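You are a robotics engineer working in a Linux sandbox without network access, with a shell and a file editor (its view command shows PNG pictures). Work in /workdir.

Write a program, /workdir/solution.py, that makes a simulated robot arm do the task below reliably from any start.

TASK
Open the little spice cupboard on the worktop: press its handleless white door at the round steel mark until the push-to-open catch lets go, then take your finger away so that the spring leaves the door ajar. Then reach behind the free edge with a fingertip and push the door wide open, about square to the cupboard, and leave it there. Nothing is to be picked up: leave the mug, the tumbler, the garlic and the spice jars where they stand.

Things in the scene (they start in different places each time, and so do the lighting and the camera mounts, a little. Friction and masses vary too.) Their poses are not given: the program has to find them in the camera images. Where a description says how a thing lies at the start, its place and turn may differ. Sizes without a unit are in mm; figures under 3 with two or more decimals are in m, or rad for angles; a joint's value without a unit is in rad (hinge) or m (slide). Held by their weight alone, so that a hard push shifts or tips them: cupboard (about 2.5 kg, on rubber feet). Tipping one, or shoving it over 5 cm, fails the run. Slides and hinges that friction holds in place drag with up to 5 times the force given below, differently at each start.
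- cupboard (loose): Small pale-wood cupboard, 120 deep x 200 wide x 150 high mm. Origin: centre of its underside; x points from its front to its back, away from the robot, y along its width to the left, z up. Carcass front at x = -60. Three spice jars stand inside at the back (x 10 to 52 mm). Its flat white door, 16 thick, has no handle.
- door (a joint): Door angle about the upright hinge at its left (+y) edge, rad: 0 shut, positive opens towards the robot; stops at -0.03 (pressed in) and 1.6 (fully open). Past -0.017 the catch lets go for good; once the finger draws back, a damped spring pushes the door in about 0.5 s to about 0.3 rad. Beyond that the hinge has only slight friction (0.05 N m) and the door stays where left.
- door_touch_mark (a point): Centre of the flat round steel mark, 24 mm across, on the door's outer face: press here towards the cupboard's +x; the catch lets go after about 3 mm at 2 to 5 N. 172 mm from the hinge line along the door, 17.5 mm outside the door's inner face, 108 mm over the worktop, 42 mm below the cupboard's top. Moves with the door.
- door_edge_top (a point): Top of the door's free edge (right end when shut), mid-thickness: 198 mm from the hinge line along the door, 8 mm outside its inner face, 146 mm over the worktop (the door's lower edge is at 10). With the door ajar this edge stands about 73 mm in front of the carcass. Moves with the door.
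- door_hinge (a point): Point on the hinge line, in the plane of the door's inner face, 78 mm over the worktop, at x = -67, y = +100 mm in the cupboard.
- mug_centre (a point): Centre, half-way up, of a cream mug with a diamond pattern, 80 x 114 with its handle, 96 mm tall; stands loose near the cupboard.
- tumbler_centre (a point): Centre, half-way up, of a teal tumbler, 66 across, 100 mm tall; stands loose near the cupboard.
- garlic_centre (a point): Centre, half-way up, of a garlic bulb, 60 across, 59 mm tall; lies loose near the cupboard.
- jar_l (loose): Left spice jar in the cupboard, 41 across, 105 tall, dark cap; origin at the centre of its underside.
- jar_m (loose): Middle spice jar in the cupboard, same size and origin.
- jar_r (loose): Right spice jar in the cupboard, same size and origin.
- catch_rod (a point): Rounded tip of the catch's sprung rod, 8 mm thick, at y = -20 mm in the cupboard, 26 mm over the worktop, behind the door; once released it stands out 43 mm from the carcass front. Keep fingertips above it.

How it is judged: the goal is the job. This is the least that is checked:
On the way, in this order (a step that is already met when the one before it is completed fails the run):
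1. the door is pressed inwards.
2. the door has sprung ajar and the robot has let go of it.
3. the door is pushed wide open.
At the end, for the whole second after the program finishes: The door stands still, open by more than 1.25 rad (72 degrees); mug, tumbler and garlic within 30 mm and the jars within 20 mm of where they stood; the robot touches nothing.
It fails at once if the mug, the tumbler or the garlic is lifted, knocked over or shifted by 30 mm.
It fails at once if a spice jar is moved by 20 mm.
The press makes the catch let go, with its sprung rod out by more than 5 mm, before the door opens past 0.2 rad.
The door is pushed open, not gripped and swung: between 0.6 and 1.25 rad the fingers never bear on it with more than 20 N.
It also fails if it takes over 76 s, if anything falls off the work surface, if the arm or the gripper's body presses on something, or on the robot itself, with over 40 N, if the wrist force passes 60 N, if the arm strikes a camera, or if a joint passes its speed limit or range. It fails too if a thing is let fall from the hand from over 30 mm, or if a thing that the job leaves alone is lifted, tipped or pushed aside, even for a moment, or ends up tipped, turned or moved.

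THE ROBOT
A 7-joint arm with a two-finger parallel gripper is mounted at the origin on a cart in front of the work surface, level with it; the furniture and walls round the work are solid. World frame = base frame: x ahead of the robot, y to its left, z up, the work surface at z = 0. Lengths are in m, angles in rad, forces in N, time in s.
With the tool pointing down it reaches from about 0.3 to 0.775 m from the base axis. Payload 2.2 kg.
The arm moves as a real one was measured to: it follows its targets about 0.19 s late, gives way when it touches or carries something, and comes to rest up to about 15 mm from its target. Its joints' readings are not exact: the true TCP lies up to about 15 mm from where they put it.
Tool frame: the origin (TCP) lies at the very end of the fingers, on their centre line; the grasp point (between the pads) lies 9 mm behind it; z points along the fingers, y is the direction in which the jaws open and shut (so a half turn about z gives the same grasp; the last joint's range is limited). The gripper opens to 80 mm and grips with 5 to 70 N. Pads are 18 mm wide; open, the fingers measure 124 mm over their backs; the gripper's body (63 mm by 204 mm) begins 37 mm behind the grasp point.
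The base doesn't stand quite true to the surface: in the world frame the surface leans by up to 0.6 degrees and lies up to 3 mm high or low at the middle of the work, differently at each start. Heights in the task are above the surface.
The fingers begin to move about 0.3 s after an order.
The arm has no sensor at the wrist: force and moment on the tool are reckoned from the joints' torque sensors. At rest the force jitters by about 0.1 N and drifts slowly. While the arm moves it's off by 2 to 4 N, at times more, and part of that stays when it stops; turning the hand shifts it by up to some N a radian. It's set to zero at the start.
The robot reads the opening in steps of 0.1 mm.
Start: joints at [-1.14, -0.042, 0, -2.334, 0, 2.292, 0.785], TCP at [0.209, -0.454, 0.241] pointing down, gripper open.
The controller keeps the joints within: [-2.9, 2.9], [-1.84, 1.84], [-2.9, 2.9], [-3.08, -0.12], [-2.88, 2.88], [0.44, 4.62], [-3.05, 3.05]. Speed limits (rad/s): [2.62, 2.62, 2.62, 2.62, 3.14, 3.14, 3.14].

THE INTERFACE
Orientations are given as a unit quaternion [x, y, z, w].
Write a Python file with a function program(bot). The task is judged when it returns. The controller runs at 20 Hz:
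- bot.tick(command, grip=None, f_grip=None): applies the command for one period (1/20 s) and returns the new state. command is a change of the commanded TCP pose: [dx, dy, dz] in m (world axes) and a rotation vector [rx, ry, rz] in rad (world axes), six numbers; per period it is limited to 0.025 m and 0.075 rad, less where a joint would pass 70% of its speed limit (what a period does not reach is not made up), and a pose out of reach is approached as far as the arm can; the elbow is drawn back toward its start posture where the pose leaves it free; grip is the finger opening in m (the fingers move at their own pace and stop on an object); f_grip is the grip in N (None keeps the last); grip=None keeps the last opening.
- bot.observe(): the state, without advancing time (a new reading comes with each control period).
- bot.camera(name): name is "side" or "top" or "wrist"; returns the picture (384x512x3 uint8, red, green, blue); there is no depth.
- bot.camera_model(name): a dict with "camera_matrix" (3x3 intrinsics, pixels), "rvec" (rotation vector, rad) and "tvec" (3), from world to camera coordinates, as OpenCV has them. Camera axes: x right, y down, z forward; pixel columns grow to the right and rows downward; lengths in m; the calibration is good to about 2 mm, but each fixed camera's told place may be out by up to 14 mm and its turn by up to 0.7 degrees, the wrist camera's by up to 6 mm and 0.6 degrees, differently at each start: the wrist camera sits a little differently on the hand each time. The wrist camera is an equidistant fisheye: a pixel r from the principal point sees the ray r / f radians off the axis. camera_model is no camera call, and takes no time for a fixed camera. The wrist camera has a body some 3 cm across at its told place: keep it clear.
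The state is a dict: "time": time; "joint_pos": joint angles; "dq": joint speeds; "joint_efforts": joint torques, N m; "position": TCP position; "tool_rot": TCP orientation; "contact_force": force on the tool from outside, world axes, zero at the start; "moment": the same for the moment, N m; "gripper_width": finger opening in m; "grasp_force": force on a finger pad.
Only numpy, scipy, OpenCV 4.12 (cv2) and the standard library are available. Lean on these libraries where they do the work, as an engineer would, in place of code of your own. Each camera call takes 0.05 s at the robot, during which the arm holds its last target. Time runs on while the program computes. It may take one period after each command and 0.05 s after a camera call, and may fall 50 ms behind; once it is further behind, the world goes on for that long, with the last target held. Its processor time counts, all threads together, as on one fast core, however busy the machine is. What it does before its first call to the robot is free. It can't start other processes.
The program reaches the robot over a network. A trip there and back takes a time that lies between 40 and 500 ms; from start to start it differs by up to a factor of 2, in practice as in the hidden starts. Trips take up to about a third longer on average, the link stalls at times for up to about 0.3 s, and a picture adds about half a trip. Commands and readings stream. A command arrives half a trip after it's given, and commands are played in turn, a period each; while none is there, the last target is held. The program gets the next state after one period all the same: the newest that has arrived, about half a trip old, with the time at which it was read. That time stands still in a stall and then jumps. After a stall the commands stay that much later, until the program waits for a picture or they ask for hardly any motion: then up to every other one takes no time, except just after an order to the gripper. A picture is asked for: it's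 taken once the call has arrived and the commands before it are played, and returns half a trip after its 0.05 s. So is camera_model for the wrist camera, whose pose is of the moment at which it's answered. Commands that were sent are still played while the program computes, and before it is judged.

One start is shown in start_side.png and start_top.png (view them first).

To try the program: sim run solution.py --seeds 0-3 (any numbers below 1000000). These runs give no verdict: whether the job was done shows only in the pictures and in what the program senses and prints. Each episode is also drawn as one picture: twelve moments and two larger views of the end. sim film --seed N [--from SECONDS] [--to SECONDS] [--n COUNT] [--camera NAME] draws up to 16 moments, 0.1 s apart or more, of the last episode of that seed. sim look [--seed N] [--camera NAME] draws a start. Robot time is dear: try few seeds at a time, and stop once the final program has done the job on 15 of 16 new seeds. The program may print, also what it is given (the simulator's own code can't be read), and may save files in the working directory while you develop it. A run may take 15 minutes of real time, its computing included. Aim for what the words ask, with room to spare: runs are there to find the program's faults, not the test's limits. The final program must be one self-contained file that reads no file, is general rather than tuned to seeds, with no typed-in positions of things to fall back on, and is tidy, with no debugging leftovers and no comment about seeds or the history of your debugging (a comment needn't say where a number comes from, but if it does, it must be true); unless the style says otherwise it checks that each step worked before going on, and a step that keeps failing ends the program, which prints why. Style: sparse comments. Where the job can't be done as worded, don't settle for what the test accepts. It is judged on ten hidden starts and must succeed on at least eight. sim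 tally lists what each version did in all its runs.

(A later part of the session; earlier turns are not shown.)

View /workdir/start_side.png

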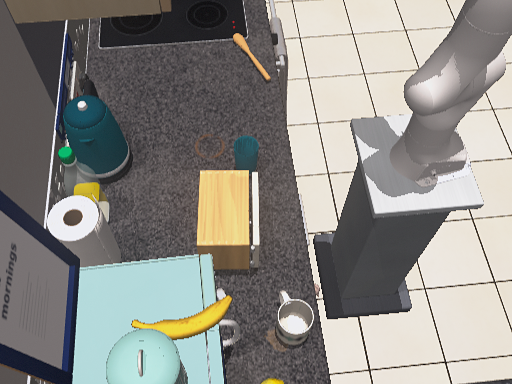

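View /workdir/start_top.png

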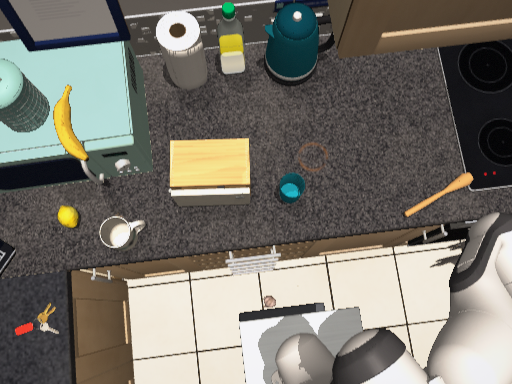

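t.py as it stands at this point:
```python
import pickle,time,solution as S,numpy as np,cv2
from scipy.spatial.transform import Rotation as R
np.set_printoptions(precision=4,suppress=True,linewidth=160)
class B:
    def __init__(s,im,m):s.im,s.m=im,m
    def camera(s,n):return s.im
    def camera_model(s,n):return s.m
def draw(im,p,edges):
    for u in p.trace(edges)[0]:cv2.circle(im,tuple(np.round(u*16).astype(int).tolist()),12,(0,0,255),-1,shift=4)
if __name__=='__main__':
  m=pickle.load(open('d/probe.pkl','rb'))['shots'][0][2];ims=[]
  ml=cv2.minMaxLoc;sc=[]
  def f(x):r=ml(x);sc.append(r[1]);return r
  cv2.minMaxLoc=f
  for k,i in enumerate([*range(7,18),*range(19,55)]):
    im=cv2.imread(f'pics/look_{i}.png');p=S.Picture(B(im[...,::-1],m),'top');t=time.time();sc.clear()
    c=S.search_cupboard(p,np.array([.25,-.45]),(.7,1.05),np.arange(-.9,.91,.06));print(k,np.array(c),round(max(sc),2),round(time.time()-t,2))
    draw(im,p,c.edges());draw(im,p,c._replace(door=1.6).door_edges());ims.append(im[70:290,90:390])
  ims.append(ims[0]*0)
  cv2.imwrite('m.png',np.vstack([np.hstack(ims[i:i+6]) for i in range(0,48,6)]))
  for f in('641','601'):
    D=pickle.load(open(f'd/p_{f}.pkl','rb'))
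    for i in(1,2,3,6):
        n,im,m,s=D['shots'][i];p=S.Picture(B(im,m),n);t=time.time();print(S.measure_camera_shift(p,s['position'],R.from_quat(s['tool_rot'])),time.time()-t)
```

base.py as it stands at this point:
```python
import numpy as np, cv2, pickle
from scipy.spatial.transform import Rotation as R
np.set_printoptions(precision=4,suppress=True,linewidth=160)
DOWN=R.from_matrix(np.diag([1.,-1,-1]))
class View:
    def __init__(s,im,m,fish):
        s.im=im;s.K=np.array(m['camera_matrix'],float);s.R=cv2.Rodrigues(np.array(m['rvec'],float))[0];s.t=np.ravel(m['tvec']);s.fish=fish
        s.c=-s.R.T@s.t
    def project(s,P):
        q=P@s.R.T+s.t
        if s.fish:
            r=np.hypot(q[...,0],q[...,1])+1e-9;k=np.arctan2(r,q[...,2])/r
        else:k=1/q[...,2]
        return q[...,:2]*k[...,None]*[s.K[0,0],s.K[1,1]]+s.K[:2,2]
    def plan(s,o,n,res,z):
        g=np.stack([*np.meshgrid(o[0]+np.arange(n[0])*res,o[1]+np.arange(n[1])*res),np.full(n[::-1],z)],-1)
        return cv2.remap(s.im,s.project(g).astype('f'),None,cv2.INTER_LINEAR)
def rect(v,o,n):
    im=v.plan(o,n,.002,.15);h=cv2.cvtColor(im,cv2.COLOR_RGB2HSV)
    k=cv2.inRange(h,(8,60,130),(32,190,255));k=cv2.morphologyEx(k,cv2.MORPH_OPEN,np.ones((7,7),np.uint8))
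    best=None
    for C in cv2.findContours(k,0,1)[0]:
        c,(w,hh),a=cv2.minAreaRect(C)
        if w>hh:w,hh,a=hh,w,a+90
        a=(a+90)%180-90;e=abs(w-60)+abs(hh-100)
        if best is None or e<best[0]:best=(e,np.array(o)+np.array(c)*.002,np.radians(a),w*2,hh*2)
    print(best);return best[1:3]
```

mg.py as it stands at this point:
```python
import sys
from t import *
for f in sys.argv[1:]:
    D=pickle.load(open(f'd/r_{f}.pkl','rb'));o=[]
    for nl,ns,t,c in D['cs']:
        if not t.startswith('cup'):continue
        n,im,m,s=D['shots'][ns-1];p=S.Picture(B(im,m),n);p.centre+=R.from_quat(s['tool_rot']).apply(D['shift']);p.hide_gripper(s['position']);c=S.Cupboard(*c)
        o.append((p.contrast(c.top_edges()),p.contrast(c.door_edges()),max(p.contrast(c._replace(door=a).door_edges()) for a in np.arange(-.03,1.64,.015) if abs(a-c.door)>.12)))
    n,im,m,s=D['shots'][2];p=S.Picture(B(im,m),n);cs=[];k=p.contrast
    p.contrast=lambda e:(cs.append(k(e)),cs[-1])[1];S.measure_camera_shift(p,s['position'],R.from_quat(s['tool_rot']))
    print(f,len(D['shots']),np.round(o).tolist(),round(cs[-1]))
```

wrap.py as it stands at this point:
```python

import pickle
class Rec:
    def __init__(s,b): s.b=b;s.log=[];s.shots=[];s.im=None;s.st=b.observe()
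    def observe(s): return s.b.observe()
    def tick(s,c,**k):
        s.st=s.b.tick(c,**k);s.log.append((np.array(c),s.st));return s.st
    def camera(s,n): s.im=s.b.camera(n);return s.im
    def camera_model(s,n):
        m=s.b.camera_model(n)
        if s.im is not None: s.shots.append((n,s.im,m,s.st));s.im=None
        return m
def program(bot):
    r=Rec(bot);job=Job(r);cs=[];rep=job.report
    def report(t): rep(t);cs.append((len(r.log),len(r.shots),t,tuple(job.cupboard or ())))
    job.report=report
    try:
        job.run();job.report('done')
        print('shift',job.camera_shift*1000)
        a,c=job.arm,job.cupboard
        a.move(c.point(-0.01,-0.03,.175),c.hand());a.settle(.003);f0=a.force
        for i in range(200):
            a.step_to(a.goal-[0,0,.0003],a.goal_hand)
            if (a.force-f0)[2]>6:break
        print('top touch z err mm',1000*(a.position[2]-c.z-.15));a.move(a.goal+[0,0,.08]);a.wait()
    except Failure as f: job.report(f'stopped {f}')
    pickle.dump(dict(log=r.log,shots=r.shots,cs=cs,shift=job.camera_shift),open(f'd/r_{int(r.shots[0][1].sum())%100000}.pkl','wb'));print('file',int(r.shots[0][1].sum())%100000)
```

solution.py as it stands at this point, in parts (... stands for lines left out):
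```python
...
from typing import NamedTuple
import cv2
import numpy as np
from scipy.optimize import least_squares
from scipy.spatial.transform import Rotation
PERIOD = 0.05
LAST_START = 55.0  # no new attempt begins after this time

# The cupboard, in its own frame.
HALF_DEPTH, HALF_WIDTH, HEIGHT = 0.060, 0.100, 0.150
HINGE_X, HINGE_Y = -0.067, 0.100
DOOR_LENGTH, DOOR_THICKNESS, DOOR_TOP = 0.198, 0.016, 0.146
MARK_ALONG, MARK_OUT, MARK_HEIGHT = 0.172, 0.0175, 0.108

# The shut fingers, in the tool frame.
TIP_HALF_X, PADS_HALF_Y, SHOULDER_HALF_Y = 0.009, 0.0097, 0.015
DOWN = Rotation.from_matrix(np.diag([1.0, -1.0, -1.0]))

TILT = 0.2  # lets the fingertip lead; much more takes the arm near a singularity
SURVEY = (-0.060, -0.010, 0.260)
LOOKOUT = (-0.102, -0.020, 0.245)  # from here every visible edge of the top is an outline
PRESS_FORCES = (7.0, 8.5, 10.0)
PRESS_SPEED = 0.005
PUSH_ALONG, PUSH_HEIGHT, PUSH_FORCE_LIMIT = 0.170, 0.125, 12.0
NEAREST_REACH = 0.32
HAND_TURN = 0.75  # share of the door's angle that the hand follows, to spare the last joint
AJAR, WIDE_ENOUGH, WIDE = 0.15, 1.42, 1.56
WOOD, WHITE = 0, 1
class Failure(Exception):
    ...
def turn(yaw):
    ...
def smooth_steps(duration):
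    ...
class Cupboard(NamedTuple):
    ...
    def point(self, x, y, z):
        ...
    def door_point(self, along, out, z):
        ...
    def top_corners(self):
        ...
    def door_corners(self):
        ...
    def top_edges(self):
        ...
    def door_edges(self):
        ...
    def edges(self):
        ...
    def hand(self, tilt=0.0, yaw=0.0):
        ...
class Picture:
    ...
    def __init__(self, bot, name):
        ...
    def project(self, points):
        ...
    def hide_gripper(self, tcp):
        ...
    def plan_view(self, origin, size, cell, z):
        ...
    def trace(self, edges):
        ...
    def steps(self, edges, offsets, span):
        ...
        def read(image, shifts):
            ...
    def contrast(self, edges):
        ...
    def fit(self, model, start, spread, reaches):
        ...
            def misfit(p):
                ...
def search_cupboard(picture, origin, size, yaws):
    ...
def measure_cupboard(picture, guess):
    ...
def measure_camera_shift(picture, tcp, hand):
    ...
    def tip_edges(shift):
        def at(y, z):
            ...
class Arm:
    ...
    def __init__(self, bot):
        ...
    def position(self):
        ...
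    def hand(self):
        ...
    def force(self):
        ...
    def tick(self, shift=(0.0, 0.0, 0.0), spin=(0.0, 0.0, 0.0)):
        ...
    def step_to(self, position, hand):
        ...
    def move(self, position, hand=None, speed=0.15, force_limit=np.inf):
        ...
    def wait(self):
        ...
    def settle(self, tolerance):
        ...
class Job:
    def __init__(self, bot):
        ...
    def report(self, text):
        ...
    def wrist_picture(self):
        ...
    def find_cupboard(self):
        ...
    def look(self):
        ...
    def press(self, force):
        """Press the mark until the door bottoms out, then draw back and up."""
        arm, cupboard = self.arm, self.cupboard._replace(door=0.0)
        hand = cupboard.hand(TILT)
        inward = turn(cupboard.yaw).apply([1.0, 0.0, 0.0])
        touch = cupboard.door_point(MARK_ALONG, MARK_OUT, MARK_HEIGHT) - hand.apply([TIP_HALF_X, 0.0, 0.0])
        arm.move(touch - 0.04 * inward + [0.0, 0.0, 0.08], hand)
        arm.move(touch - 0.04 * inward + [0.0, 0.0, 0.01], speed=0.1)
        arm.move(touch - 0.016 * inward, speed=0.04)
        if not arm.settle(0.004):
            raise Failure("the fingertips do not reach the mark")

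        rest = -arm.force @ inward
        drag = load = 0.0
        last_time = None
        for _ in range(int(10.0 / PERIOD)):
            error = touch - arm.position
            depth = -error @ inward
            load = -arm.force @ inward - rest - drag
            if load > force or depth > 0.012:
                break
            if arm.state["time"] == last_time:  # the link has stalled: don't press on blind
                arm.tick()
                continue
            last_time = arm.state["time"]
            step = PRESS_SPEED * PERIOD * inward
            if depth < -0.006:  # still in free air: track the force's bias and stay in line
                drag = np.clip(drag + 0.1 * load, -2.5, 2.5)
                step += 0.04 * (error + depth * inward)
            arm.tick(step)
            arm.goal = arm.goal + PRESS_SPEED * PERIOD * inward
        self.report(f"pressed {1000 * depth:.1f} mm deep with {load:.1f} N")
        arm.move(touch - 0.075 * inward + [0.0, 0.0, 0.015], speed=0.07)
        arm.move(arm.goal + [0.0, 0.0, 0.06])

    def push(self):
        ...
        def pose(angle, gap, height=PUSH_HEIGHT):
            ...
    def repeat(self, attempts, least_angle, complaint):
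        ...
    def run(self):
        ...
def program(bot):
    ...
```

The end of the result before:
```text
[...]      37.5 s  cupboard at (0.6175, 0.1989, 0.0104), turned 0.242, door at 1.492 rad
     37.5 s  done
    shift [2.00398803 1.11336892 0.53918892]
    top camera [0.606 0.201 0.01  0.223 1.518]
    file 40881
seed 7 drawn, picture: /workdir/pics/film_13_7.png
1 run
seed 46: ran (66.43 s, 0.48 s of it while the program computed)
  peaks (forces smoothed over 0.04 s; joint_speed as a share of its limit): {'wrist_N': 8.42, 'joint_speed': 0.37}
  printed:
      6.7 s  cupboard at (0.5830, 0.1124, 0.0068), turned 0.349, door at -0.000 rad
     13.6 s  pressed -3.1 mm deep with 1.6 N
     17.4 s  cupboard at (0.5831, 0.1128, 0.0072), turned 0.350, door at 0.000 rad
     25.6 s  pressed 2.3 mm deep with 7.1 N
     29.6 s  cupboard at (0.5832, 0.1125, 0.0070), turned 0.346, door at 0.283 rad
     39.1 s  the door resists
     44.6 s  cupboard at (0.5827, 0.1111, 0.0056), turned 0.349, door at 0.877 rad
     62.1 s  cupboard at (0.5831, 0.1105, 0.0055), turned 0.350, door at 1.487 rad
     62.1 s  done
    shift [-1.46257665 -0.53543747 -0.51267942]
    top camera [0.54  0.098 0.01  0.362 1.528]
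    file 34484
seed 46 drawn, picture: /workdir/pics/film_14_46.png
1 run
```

```bash
cd /workdir; cat > t3.py <<'E'
from t import *
for f in (69710,41680,40881,20864,99998,72186,89989):
    D=pickle.load(open(f'd/r_{f}.pkl','rb'));c=S.Cupboard(*D['cs'][0][3]);Rz=S.turn(-c.yaw);n=D['cs'][1][0];L=[l[1] for l in D['log']]
    F=Rz.apply([s['contact_force'] for s in L]);M=Rz.apply([s['moment'] for s in L]);P=Rz.apply([s['position']-c.point(0,0,0) for s in L])
    a=slice(n-90,n-75);b=slice(n-2,n+6);dF=F[b].mean(0)-F[a].mean(0);dM=M[b].mean(0)-M[a].mean(0)
    # My = z*Fx - x*Fz ; Mz = x*Fy - y*Fx
    print(f,dF,dM,'contact z,y rel TCP mm',round(1000*(dM[1]+.009*dF[2])/dF[0],1),round(1000*(.009*dF[1]-dM[2])/dF[0],1),P[n]*1000)
E
python3 t3.py
```

```text
69710 [-7.641  -0.551   4.1266] [-0.2284  1.4319 -0.1228] contact z,y rel TCP mm -192.3 -15.4 [-91.9754 -72.0825 106.125 ]
41680 [-7.3344 -0.158   3.387 ] [-0.3233  1.0847 -0.0942] contact z,y rel TCP mm -152.1 -12.6 [-92.3644 -71.8878 106.0341]
40881 [-7.8915 -0.5758  2.2063] [-0.0825  1.4513  0.056 ] contact z,y rel TCP mm -186.4 7.7 [-90.3636 -72.7558 106.0421]
20864 [-7.3635 -0.4626  2.4513] [0.0426 1.3866 0.1589] contact z,y rel TCP mm -191.3 22.1 [-90.2639 -72.8069 106.2451]
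99998 [-9.7128 -0.9443  4.1192] [-0.1558  1.6065  0.2428] contact z,y rel TCP mm -169.2 25.9 [-91.4666 -72.5397 106.1409]
72186 [-7.3767  0.3206  2.3874] [-0.2174  1.4324  0.0422] contact z,y rel TCP mm -197.1 5.3 [-89.5431 -72.6402 106.1665]
89989 [-7.428   0.548   2.9892] [0.0594 1.0471 0.3294] contact z,y rel TCP mm -144.6 43.7 [-89.4168 -72.4531 106.1013]
```

```bash
cd /workdir; python3 - <<'E'
s=open('solution.py').read()
s=s.replace('''        self.report(f"pressed {1000''','''        arm.wait();print('stop at',turn(-cupboard.yaw).apply(arm.position-cupboard.point(0,0,0))*1000,'rel',turn(-cupboard.yaw).apply(arm.position-touch)*1000)
        p=self.wrist_picture();p.centre+=arm.hand.apply(self.camera_shift);p.hide_gripper(arm.position)
        k=Cupboard(*p.fit(lambda q:Cupboard(*q).edges(),cupboard._replace(door=-.03),np.array([.01,.01,.001,.003,.001]),(24,10,4)))
        print('close-up minus lookout, mm',turn(-cupboard.yaw).apply(k.point(-.06,-.1,0)-cupboard.point(-.06,-.1,0))*1000,k.door)
        cv2.imwrite('d/close.png',np.hstack([self.bot.camera('wrist'),self.bot.camera('side')])[...,::-1])
        raise Failure('test over')
        self.report(f"pressed {1000''')
open('dev.py','w').write(s.replace("0.0175, 0.108","0.0175, 0.132"));open('dev2.py','w').write(s)
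E
sim run dev.py --seeds 25; sim run dev2.py --seeds 25
```

View /workdir/d/close.png

```text
seed 25: ran (18.3 s, 0.38 s of it while the program computed)
  peaks (forces smoothed over 0.04 s; joint_speed as a share of its limit): {'wrist_N': 8.0, 'joint_speed': 0.32}
  printed:
      6.0 s  cupboard at (0.5338, -0.0466, 0.0089), turned -0.381, door at -0.005 rad
    stop at [-92.16637925 -72.48639023 130.09007275] rel [ 1.15421995 -0.48639023 -0.12190327]
    close-up minus lookout, mm [-5.45088005 -1.00702252 -6.46935092] -0.026081599906386463
     16.0 s  stopped: test over
seed 25 drawn, picture: /workdir/pics/film_15_25.png
1 run
seed 25: ran (18.5 s, 0.25 s of it while the program computed)
  peaks (forces smoothed over 0.04 s; joint_speed as a share of its limit): {'wrist_N': 8.56, 'joint_speed': 0.35}
  printed:
      6.0 s  cupboard at (0.5338, -0.0466, 0.0089), turned -0.381, door at -0.005 rad
    stop at [-92.35738074 -72.18061354 106.08714081] rel [ 0.96321846 -0.18061354 -0.12483521]
    close-up minus lookout, mm [-5.07795484  0.90219882 -1.92124802] -0.02567981138506025
     16.2 s  stopped: test over
seed 25 drawn, picture: /workdir/pics/film_16_25.png
1 run
```

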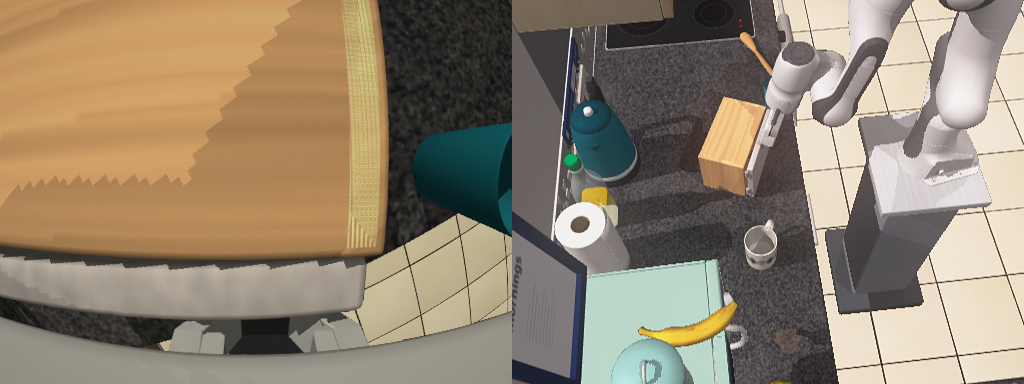

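```bash
cd /workdir; sed -i 's/depth < -0.006/depth < -0.008/; s/touch - 0.016 \* inward/touch - 0.018 * inward/' solution.py; sed -n '195,420p' solution.py; sim run solution.py --seeds 1000-1003
```

```text
    """How far the wrist camera sits from its told place, in the tool frame, by the fingertips."""
    axes = hand.as_matrix()

    def tip_edges(shift):
        def at(y, z):
            return tcp + axes @ (np.array([TIP_HALF_X, y, z]) - shift)
        inner, outer, length = PADS_HALF_Y, PADS_HALF_Y + 0.0045, 0.012
        return [(at(inner, 0.0), at(inner, -length), WHITE, 12),
                (at(-inner, -length), at(-inner, 0.0), WHITE, 12),
                (at(outer, 0.0), at(inner, 0.0), WHITE, 6),
                (at(-inner, 0.0), at(-outer, 0.0), WHITE, 6),
                (at(-inner, 0.0), at(inner, 0.0), WHITE, 12)]

    grid = np.arange(-0.009, 0.0091, 0.001)
    start = max((np.array([x, y, 0.0]) for x in grid for y in grid),
                key=lambda shift: picture.contrast(tip_edges(shift)))
    shift = picture.fit(tip_edges, start, np.full(3, 0.005), (4, 2))
    if picture.contrast(tip_edges(shift)) > 25.0 and np.linalg.norm(shift) < 0.012:
        return shift
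    return None


class Arm:
    """Moves the shut fingers to absolute poses."""

    def __init__(self, bot):
        self.bot = bot
        self.state = bot.observe()
        self.goal, self.goal_hand = self.position, self.hand

    @property
    def position(self):
        return np.array(self.state["position"])

    @property
    def hand(self):
        return Rotation.from_quat(self.state["tool_rot"])

    @property
    def force(self):
        return np.array(self.state["contact_force"])

    def tick(self, shift=(0.0, 0.0, 0.0), spin=(0.0, 0.0, 0.0)):
        self.state = self.bot.tick(np.r_[shift, spin], grip=0.0, f_grip=20.0)

    def step_to(self, position, hand):
        self.tick(position - self.goal, (hand * self.goal_hand.inv()).as_rotvec())
        self.goal, self.goal_hand = position, hand

    def move(self, position, hand=None, speed=0.15, force_limit=np.inf):
        """Go in a straight line; False if a rise in force cut the move short."""
        start, start_hand, rest = self.goal, self.goal_hand, self.force
        spin = np.zeros(3) if hand is None else (hand * start_hand.inv()).as_rotvec()
        duration = max(np.linalg.norm(position - start) / speed, np.linalg.norm(spin) / 0.7, 0.4)
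        for u in smooth_steps(duration):
            self.step_to(start + u * (position - start), Rotation.from_rotvec(u * spin) * start_hand)
            if np.linalg.norm(self.force - rest) > force_limit:
                return False
        return True

    def wait(self):
        self.bot.camera_model("wrist")  # answered only once all commands have been played
        trail = []
        for _ in range(30):
            self.tick()
            if not trail or self.state["time"] > trail[-1][0]:
                trail.append((self.state["time"], self.position))
            if len(trail) > 5 and np.linalg.norm(trail[-1][1] - trail[-4][1]) < 0.0006:
                break

    def settle(self, tolerance):
        """Come to rest and take up the arm's offset from its target; False if much of it stays."""
        self.wait()
        for _ in range(2):
            error = self.goal - self.position
            if np.linalg.norm(error) < tolerance:
                return True
            spin = (self.goal_hand * self.hand.inv()).as_rotvec()
            for _ in range(5):
                self.tick(error / 5, spin / 5)
            self.wait()
        return np.linalg.norm(self.goal - self.position) < tolerance + 0.003


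class Job:
    def __init__(self, bot):
        self.bot = bot
        self.arm = Arm(bot)
        self.cupboard = None
        self.camera_shift = None

    def report(self, text):
        print(f"{self.arm.state['time']:5.1f} s  {text}")

    def wrist_picture(self):
        picture = Picture(self.bot, "wrist")
        self.arm.state = self.bot.observe()
        return picture

    def find_cupboard(self):
        rough = search_cupboard(Picture(self.bot, "top"), np.array([0.25, -0.45]), (0.7, 1.05),
                                np.arange(-0.9, 0.91, 0.06))
        if rough is None:
            raise Failure("the top camera does not show the cupboard")
        self.arm.move(rough.point(*SURVEY), rough.hand(TILT), speed=0.22)
        self.arm.wait()
        picture = self.wrist_picture()
        picture.hide_gripper(self.arm.position)
        near = search_cupboard(picture, np.array([rough.x, rough.y]) - 0.19, (0.38, 0.38),
                               rough.yaw + np.arange(-0.15, 0.16, 0.03))
        self.cupboard = near and measure_cupboard(picture, near)
        if self.cupboard is None:
            raise Failure("the wrist camera does not show the cupboard")

    def look(self):
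        """Measure the cupboard and its door from above, clear of both."""
        for offset in ((0.0, 0.0, 0.0), (0.02, -0.03, 0.02), (0.01, 0.02, 0.05)):
            self.arm.move(self.cupboard.point(*np.add(LOOKOUT, offset)), self.cupboard.hand())
            self.arm.settle(0.012)
            picture = self.wrist_picture()
            if self.camera_shift is None:
                self.camera_shift = measure_camera_shift(picture, self.arm.position, self.arm.hand)
                if self.camera_shift is None:
                    continue
            picture.centre += self.arm.hand.apply(self.camera_shift)
            picture.hide_gripper(self.arm.position)
            cupboard = measure_cupboard(picture, self.cupboard)
            if cupboard is not None:
                self.cupboard = cupboard
                self.report("cupboard at ({:.4f}, {:.4f}, {:.4f}), turned {:.3f}, door at {:.3f} rad"
                            .format(*cupboard))
                return
        raise Failure("cannot make out the fingertips, the cupboard and its door")

    def press(self, force):
        """Press the mark until the door bottoms out, then draw back and up."""
        arm, cupboard = self.arm, self.cupboard._replace(door=0.0)
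        hand = cupboard.hand(TILT)
        inward = turn(cupboard.yaw).apply([1.0, 0.0, 0.0])
        touch = cupboard.door_point(MARK_ALONG, MARK_OUT, MARK_HEIGHT) - hand.apply([TIP_HALF_X, 0.0, 0.0])
        arm.move(touch - 0.04 * inward + [0.0, 0.0, 0.08], hand)
        arm.move(touch - 0.04 * inward + [0.0, 0.0, 0.01], speed=0.1)
        arm.move(touch - 0.018 * inward, speed=0.04)
        if not arm.settle(0.004):
            raise Failure("the fingertips do not reach the mark")

        rest = -arm.force @ inward
        drag = load = 0.0
        last_time = None
        for _ in range(int(10.0 / PERIOD)):
            error = touch - arm.position
            depth = -error @ inward
            load = -arm.force @ inward - rest - drag
            if load > force or depth > 0.012:
                break
            if arm.state["time"] == last_time:  # the link has stalled: don't press on blind
                arm.tick()
                continue
            last_time = arm.state["time"]
            step = PRESS_SPEED * PERIOD * inward
            if depth < -0.008:  # still in free air: track the force's bias and stay in line
                drag = np.clip(drag + 0.1 * load, -2.5, 2.5)
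                step += 0.04 * (error + depth * inward)
            arm.tick(step)
            arm.goal = arm.goal + PRESS_SPEED * PERIOD * inward
        self.report(f"pressed {1000 * depth:.1f} mm deep with {load:.1f} N")
        arm.move(touch - 0.075 * inward + [0.0, 0.0, 0.015], speed=0.07)
        arm.move(arm.goal + [0.0, 0.0, 0.06])

    def push(self):
        """Lower the fingertips behind the free edge, sweep the door round, then back off and up."""
        arm, cupboard = self.arm, self.cupboard

        wide = cupboard._replace(door=WIDE)
        last_along = PUSH_ALONG  # shortened where the sweep would end too near the robot's base
        while last_along > 0.12 and np.linalg.norm(wide.door_point(last_along, -0.015, 0.0)) < NEAREST_REACH:
            last_along -= 0.005

        def pose(angle, gap, height=PUSH_HEIGHT):
            along = np.interp(angle, (0.6, WIDE), (PUSH_ALONG, last_along))
            slant = (1.0 - HAND_TURN) * angle
            reach = TIP_HALF_X * np.cos(slant) + SHOULDER_HALF_Y * np.sin(slant)
            return (cupboard._replace(door=angle).door_point(along, -reach - gap, height),
                    cupboard.hand(yaw=-HAND_TURN * angle))

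        room = -HALF_DEPTH - HINGE_X + PUSH_ALONG * np.sin(cupboard.door) - 2 * TIP_HALF_X
        gap = min(0.4 * room, 0.02)
        above = DOOR_TOP + 0.025
        arm.move(*pose(cupboard.door, gap, above))
        if not arm.settle(0.004):
            raise Failure("the fingertips do not reach the gap behind the door")
        if not arm.move(*pose(cupboard.door, gap), speed=0.025, force_limit=9.0):
            self.report("the fingertips met something on the way down")
            arm.move(*pose(cupboard.door, gap, above))
            return
        arm.settle(0.005)

        rest = arm.force
        start = cupboard.door - gap / PUSH_ALONG
        first, _ = pose(start, 0.0)
        slack = arm.goal - first
        for u in smooth_steps(1.5 + 2.5 * (WIDE - start)):
            angle = start + u * (WIDE - start)
            position, _ = pose(angle, 0.0)
            arm.step_to(position + (1.0 - u) * slack, pose(max(angle, cupboard.door), 0.0)[1])
            if np.linalg.norm(arm.force - rest) > PUSH_FORCE_LIMIT:
                self.report("the door resists")
                break
        else:
            arm.settle(0.004)
        arm.move(*pose(angle, 0.02), speed=0.05)
        arm.move(*pose(angle, 0.025, above + 0.02), speed=0.1)

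    def repeat(self, attempts, least_angle, complaint):
        """Make the attempts in turn until the door is seen to stand at `least_angle` or wider."""
        for attempt in attempts:
            if self.arm.state["time"] > LAST_START:
                raise Failure(f"out of time: {complaint}")
            attempt()
            self.look()
            if self.cupboard.door >= least_angle:
                return
        raise Failure(complaint)

    def run(self):
        self.find_cupboard()
seed 1000: ran (37.71 s, 0.28 s of it while the program computed)
  peaks (forces smoothed over 0.04 s; joint_speed as a share of its limit): {'wrist_N': 8.53, 'joint_speed': 0.36}
  printed:
      6.4 s  cupboard at (0.5308, 0.1881, 0.0052), turned 0.426, door at -0.001 rad
     16.1 s  pressed 2.2 mm deep with 7.2 N
     19.9 s  cupboard at (0.5311, 0.1882, 0.0054), turned 0.423, door at 0.287 rad
     36.3 s  cupboard at (0.5314, 0.1881, 0.0056), turned 0.428, door at 1.491 rad
     36.3 s  done: the door stands wide open
seed 1001: ran (38.84 s, 0.34 s of it while the program computed)
  peaks (forces smoothed over 0.04 s; joint_speed as a share of its limit): {'wrist_N': 8.99, 'joint_speed': 0.37}
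  printed:
      6.3 s  cupboard at (0.6634, 0.0056, 0.0034), turned 0.247, door at 0.000 rad
     16.5 s  pressed 4.0 mm deep with 7.2 N
     20.7 s  cupboard at (0.6636, 0.0057, 0.0038), turned 0.244, door at 0.290 rad
     37.4 s  cupboard at (0.6637, 0.0058, 0.0045), turned 0.249, door at 1.488 rad
     37.4 s  done: the door stands wide open
seed 1002: ran (36.76 s, 0.25 s of it while the program computed)
  peaks (forces smoothed over 0.04 s; joint_speed as a share of its limit): {'wrist_N': 9.0, 'joint_speed': 0.39}
  printed:
      5.5 s  cupboard at (0.6161, 0.0059, 0.0070), turned 0.066, door at -0.003 rad
     15.7 s  pressed 4.5 mm deep with 7.1 N
     19.3 s  cupboard at (0.6162, 0.0058, 0.0073), turned 0.063, door at 0.285 rad
     35.4 s  cupboard at (0.6160, 0.0057, 0.0074), turned 0.071, door at 1.514 rad
     35.4 s  done: the door stands wide open
seed 1003: ran (38.42 s, 0.31 s of it while the program computed)
  peaks (forces smoothed over 0.04 s; joint_speed as a share of its limit): {'wrist_N': 8.82, 'joint_speed': 0.41}
  printed:
      6.8 s  cupboard at (0.6451, 0.1755, 0.0100), turned 0.078, door at -0.003 rad
     16.4 s  pressed 0.8 mm deep with 7.1 N
     20.3 s  cupboard at (0.6453, 0.1751, 0.0103), turned 0.074, door at 0.279 rad
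     37.0 s  cupboard at (0.6455, 0.1753, 0.0105), turned 0.079, door at 1.488 rad
     37.0 s  done: the door stands wide open
seed 1000 drawn, picture: /workdir/pics/film_20_1000.png
seed 1001 drawn, picture: /workdir/pics/film_20_1001.png
seed 1002 drawn, picture: /workdir/pics/film_20_1002.png
seed 1003 drawn, picture: /workdir/pics/film_20_1003.png
4 run
```

```bash
cd /workdir; sim run solution.py --seeds 1004-1009 | grep -v drawn
```

View /workdir/pics/film_20_1001.png

```text
seed 1004: ran (36.95 s, 0.24 s of it while the program computed)
  peaks (forces smoothed over 0.04 s; joint_speed as a share of its limit): {'wrist_N': 7.83, 'joint_speed': 0.4}
  printed:
      5.9 s  cupboard at (0.6101, 0.0590, 0.0062), turned 0.063, door at 0.001 rad
     15.7 s  pressed 2.8 mm deep with 7.0 N
     19.6 s  cupboard at (0.6105, 0.0586, 0.0064), turned 0.057, door at 0.287 rad
     35.5 s  cupboard at (0.6104, 0.0582, 0.0066), turned 0.064, door at 1.481 rad
     35.5 s  done: the door stands wide open
seed 1005: ran (37.82 s, 0.28 s of it while the program computed)
  peaks (forces smoothed over 0.04 s; joint_speed as a share of its limit): {'wrist_N': 9.95, 'joint_speed': 0.41}
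  printed:
      6.4 s  cupboard at (0.6504, 0.1501, 0.0069), turned -0.099, door at -0.001 rad
     16.1 s  pressed 0.8 mm deep with 7.2 N
     20.0 s  cupboard at (0.6502, 0.1505, 0.0076), turned -0.099, door at 0.274 rad
     36.4 s  cupboard at (0.6504, 0.1501, 0.0075), turned -0.096, door at 1.491 rad
     36.4 s  done: the door stands wide open
seed 1006: ran (38.51 s, 0.23 s of it while the program computed)
  peaks (forces smoothed over 0.04 s; joint_speed as a share of its limit): {'wrist_N': 8.69, 'joint_speed': 0.39}
  printed:
      6.9 s  cupboard at (0.7042, 0.1825, 0.0119), turned 0.139, door at -0.002 rad
     16.7 s  pressed 1.9 mm deep with 7.1 N
     20.5 s  cupboard at (0.7041, 0.1822, 0.0121), turned 0.134, door at 0.285 rad
     37.1 s  cupboard at (0.7041, 0.1820, 0.0125), turned 0.142, door at 1.487 rad
     37.1 s  done: the door stands wide open
seed 1007: ran (38.43 s, 0.24 s of it while the program computed)
  peaks (forces smoothed over 0.04 s; joint_speed as a share of its limit): {'wrist_N': 8.89, 'joint_speed': 0.39}
  printed:
      6.6 s  cupboard at (0.6849, 0.1853, 0.0071), turned 0.299, door at -0.003 rad
     16.7 s  pressed 2.9 mm deep with 7.2 N
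     20.4 s  cupboard at (0.6848, 0.1849, 0.0075), turned 0.292, door at 0.287 rad
     37.0 s  cupboard at (0.6845, 0.1854, 0.0078), turned 0.303, door at 1.486 rad
     37.0 s  done: the door stands wide open
seed 1008: ran (44.02 s, 0.2 s of it while the program computed)
  peaks (forces smoothed over 0.04 s; joint_speed as a share of its limit): {'wrist_N': 8.09, 'joint_speed': 0.39}
  printed:
      6.9 s  cupboard at (0.6220, 0.1559, 0.0109), turned 0.312, door at -0.005 rad
     16.9 s  pressed 3.2 mm deep with 7.2 N
     20.8 s  cupboard at (0.6222, 0.1555, 0.0111), turned 0.307, door at 0.280 rad
     42.6 s  cupboard at (0.6238, 0.1547, 0.0121), turned 0.315, door at 1.493 rad
     42.6 s  done: the door stands wide open
seed 1009: ran (38.89 s, 0.2 s of it while the program computed)
  peaks (forces smoothed over 0.04 s; joint_speed as a share of its limit): {'wrist_N': 10.32, 'joint_speed': 0.38}
  printed:
      5.7 s  cupboard at (0.5758, 0.0263, 0.0056), turned 0.048, door at -0.000 rad
     16.3 s  pressed 3.9 mm deep with 7.1 N
     20.1 s  cupboard at (0.5759, 0.0260, 0.0058), turned 0.046, door at 0.285 rad
     37.5 s  cupboard at (0.5760, 0.0247, 0.0060), turned 0.048, door at 1.511 rad
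     37.5 s  done: the door stands wide open
6 run
```

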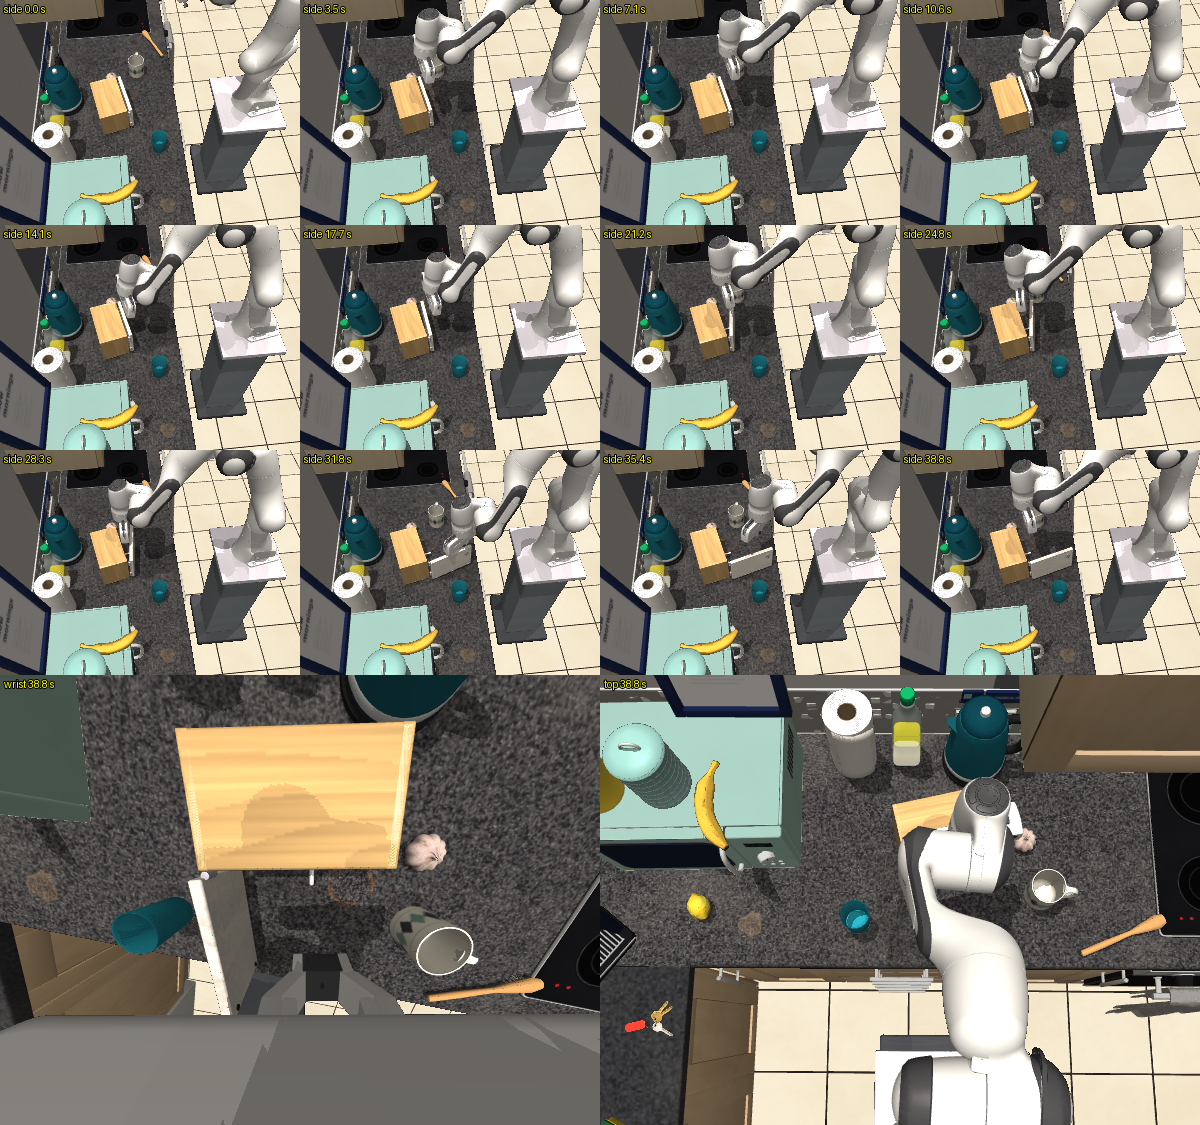

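```bash
cd /workdir; python3 - <<'E'
from base import *
D=pickle.load(open('d/probe.pkl','rb'))
ims=[cv2.resize(D['shots'][0][1][0:120,330:490,::-1],None,fx=4,fy=4),cv2.resize(D['shots'][1][1][0:120,60:220,::-1],None,fx=4,fy=4)]
cv2.imwrite('m.png',np.hstack(ims))
def ray(i,u):
    v=View(*D['shots'][i][1:3],False);d=v.R.T@np.linalg.solve(v.K,[*u,1]);return v.c,d
for z in(.4,.45,.5,.55,.6):
    print(z,[(lambda c,d:c+d*(z-c[2])/d[2])(*ray(i,u)) for i,u in((0,(371,79)),(1,(165,21)))])
E
```

View /workdir/m.png

View /workdir/pics/film_26_1008.png

```bash
cd /workdir; ls pics | grep _100
```

```text
0.4 [array([ 0.6678, -0.1312,  0.4   ]), array([ 0.6295, -0.1811,  0.4   ])]
0.45 [array([ 0.6453, -0.1189,  0.45  ]), array([ 0.6232, -0.1242,  0.45  ])]
0.5 [array([ 0.6227, -0.1065,  0.5   ]), array([ 0.6168, -0.0673,  0.5   ])]
0.55 [array([ 0.6002, -0.0941,  0.55  ]), array([ 0.6104, -0.0104,  0.55  ])]
0.6 [array([ 0.5777, -0.0818,  0.6   ]), array([0.6041, 0.0464, 0.6   ])]
```

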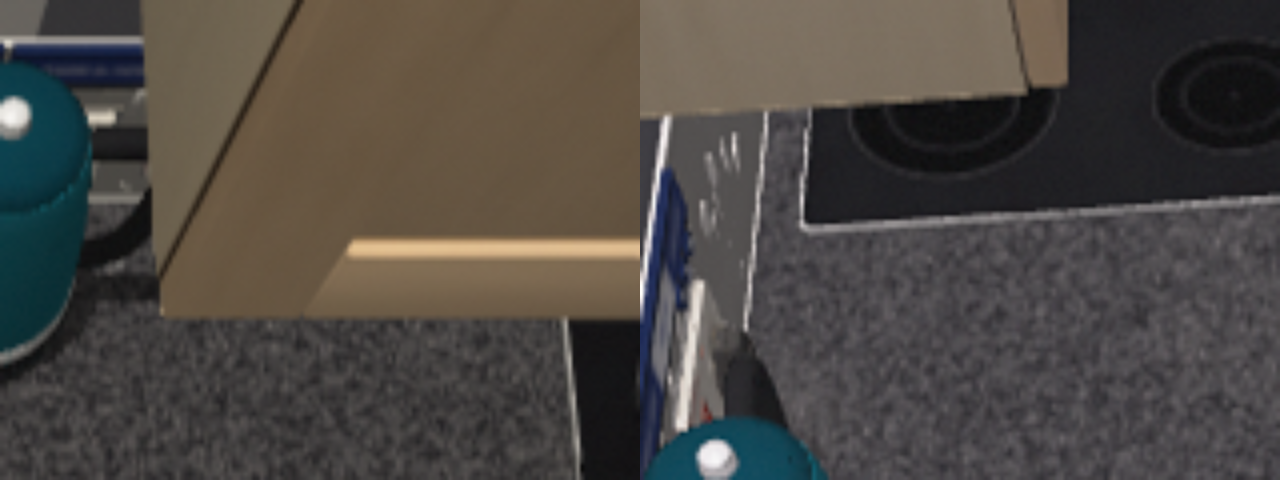

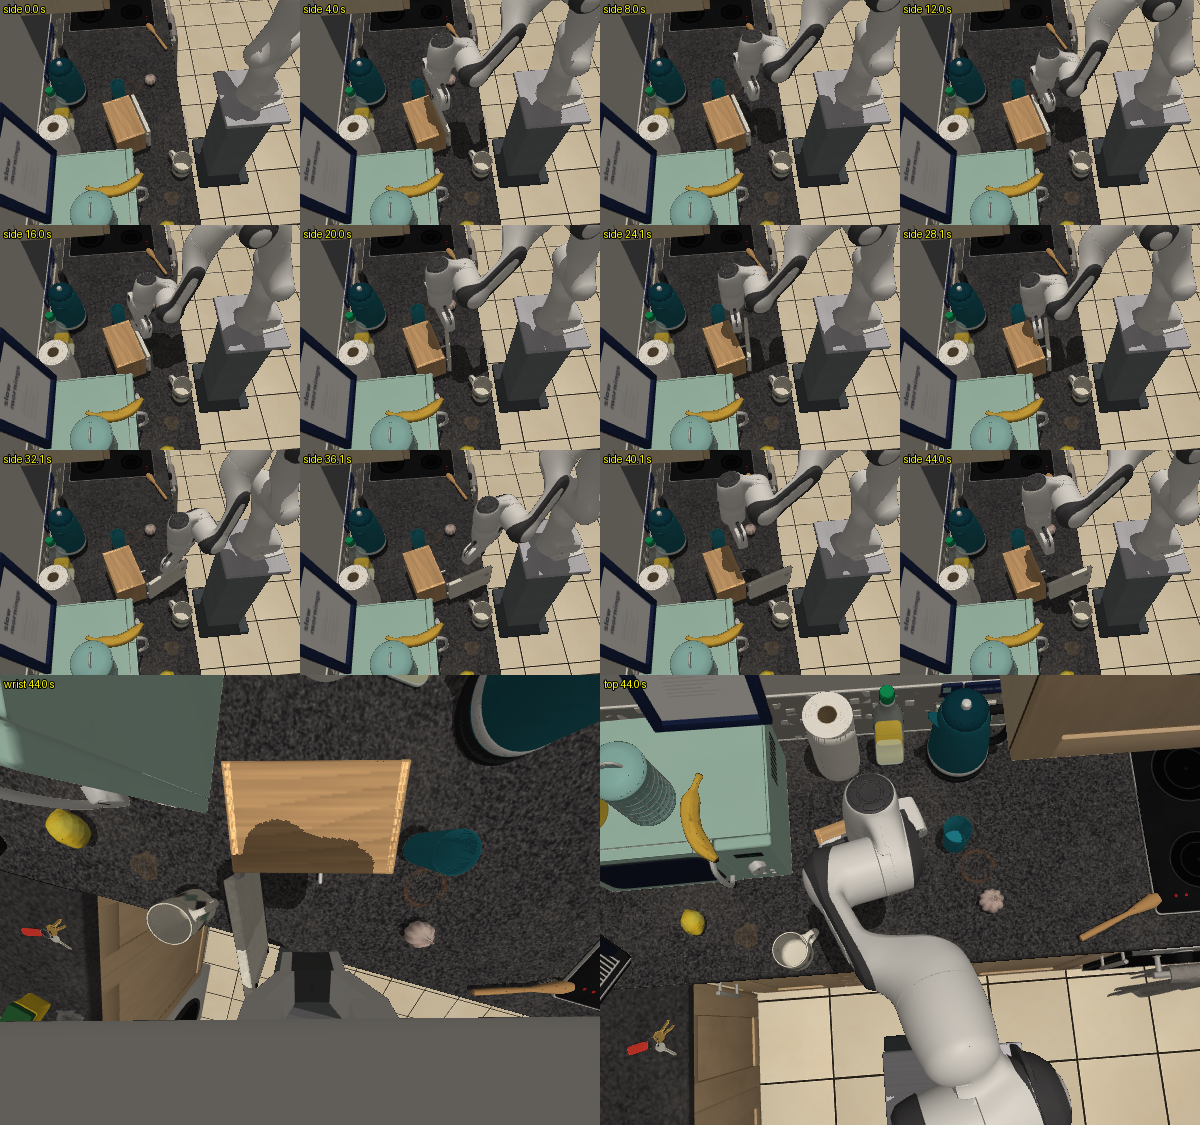

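```text
film_20_1000.png
film_20_1001.png
film_20_1002.png
film_20_1003.png
film_26_1004.png
film_26_1005.png
film_26_1006.png
film_26_1007.png
film_26_1008.png
film_26_1009.png
```

```bash
cd /workdir; python3 - <<'E'
s=open('solution.py').read()
def rep(a,b):
    global s
    assert s.count(a)==1,a
    s=s.replace(a,b)
rep('''            slant = (1.0 - HAND_TURN) * angle
            reach = TIP_HALF_X * np.cos(slant) + SHOULDER_HALF_Y * np.sin(slant)
''','''            tilt = np.interp(angle, (0.3, 0.9), (TILT, 0.0))  # keeps the wrist clear of the wall cabinet
            slant = (1.0 - HAND_TURN) * angle
            reach = (TIP_HALF_X * np.cos(slant) + SHOULDER_HALF_Y * np.sin(slant)
                     + (DOOR_TOP - PUSH_HEIGHT) * np.tan(tilt))
''')
rep("cupboard.hand(yaw=-HAND_TURN * angle)","cupboard.hand(tilt, -HAND_TURN * angle)")
rep("gap = min(0.4 * room, 0.02)","gap = min(0.35 * room, 0.02)")
rep("(-0.102, -0.020, 0.245)","(-0.102, -0.010, 0.245)")
rep("((0.0, 0.0, 0.0), (0.02, -0.03, 0.02), (0.01, 0.02, 0.05))","((0.0, 0.0, 0.0), (0.0, 0.01, 0.05), (0.0, 0.03, 0.10))")
rep("        arm, cupboard = self.arm, self.cupboard\n\n","        arm, cupboard = self.arm, self.cupboard\n")
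open('solution.py','w').write(s)
w=open('wrap.py').read()
a=w.index("        a,c=job.arm");b=w.index("    except")
open('dev.py','w').write(s+w[:a]+w[b:])
E
sim run dev.py --seeds 1008 | tee o.txt; sim run dev.py --seeds 3 | tee -a o.txt;  python3 mg.py $(awk '/file/{print $2}' o.txt); python3 - $(awk '/file/{print $2}' o.txt) <<'E'
import sys
from t import *
ims=[]
for f in sys.argv[1:]:
    ims+=[s[1][...,::-1] for s in pickle.load(open(f'd/r_{f}.pkl','rb'))['shots'][2:]]
while len(ims)%3:ims.append(ims[0]*0)
cv2.imwrite('m.png',np.vstack([np.hstack(ims[i:i+3]) for i in range(0,len(ims),3)]))
E
```

View /workdir/m.png

```text
seed 1008: ran (42.62 s, 0.33 s of it while the program computed)
  peaks (forces smoothed over 0.04 s; joint_speed as a share of its limit): {'wrist_N': 7.73, 'joint_speed': 0.37}
  printed:
      6.9 s  cupboard at (0.6224, 0.1563, 0.0111), turned 0.312, door at -0.004 rad
     16.8 s  pressed 2.7 mm deep with 7.0 N
     20.7 s  cupboard at (0.6225, 0.1558, 0.0113), turned 0.308, door at 0.279 rad
     41.1 s  cupboard at (0.6236, 0.1553, 0.0121), turned 0.317, door at 1.511 rad
     41.1 s  done
    shift [0.56763688 1.42284776 3.14895197]
    file 74690
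seed 1008 drawn, picture: /workdir/pics/film_27_1008.png
1 run
seed 3: ran (42.53 s, 0.31 s of it while the program computed)
  peaks (forces smoothed over 0.04 s; joint_speed as a share of its limit): {'wrist_N': 9.2, 'joint_speed': 0.34}
  printed:
      6.0 s  cupboard at (0.5304, 0.1618, 0.0052), turned 0.492, door at -0.004 rad
     16.1 s  pressed 3.8 mm deep with 7.0 N
     21.5 s  cupboard at (0.5317, 0.1609, 0.0058), turned 0.483, door at 0.281 rad
     41.1 s  stopped cannot make out the fingertips, the cupboard and its door
    file 65805
seed 3 drawn, picture: /workdir/pics/film_28_3.png
1 run
74690 6 [[60.0, 33.0, 4.0], [60.0, 38.0, 6.0], [60.0, 20.0, 8.0]] 52
65805 8 [[60.0, 38.0, 12.0], [59.0, 28.0, 8.0]] 41
```

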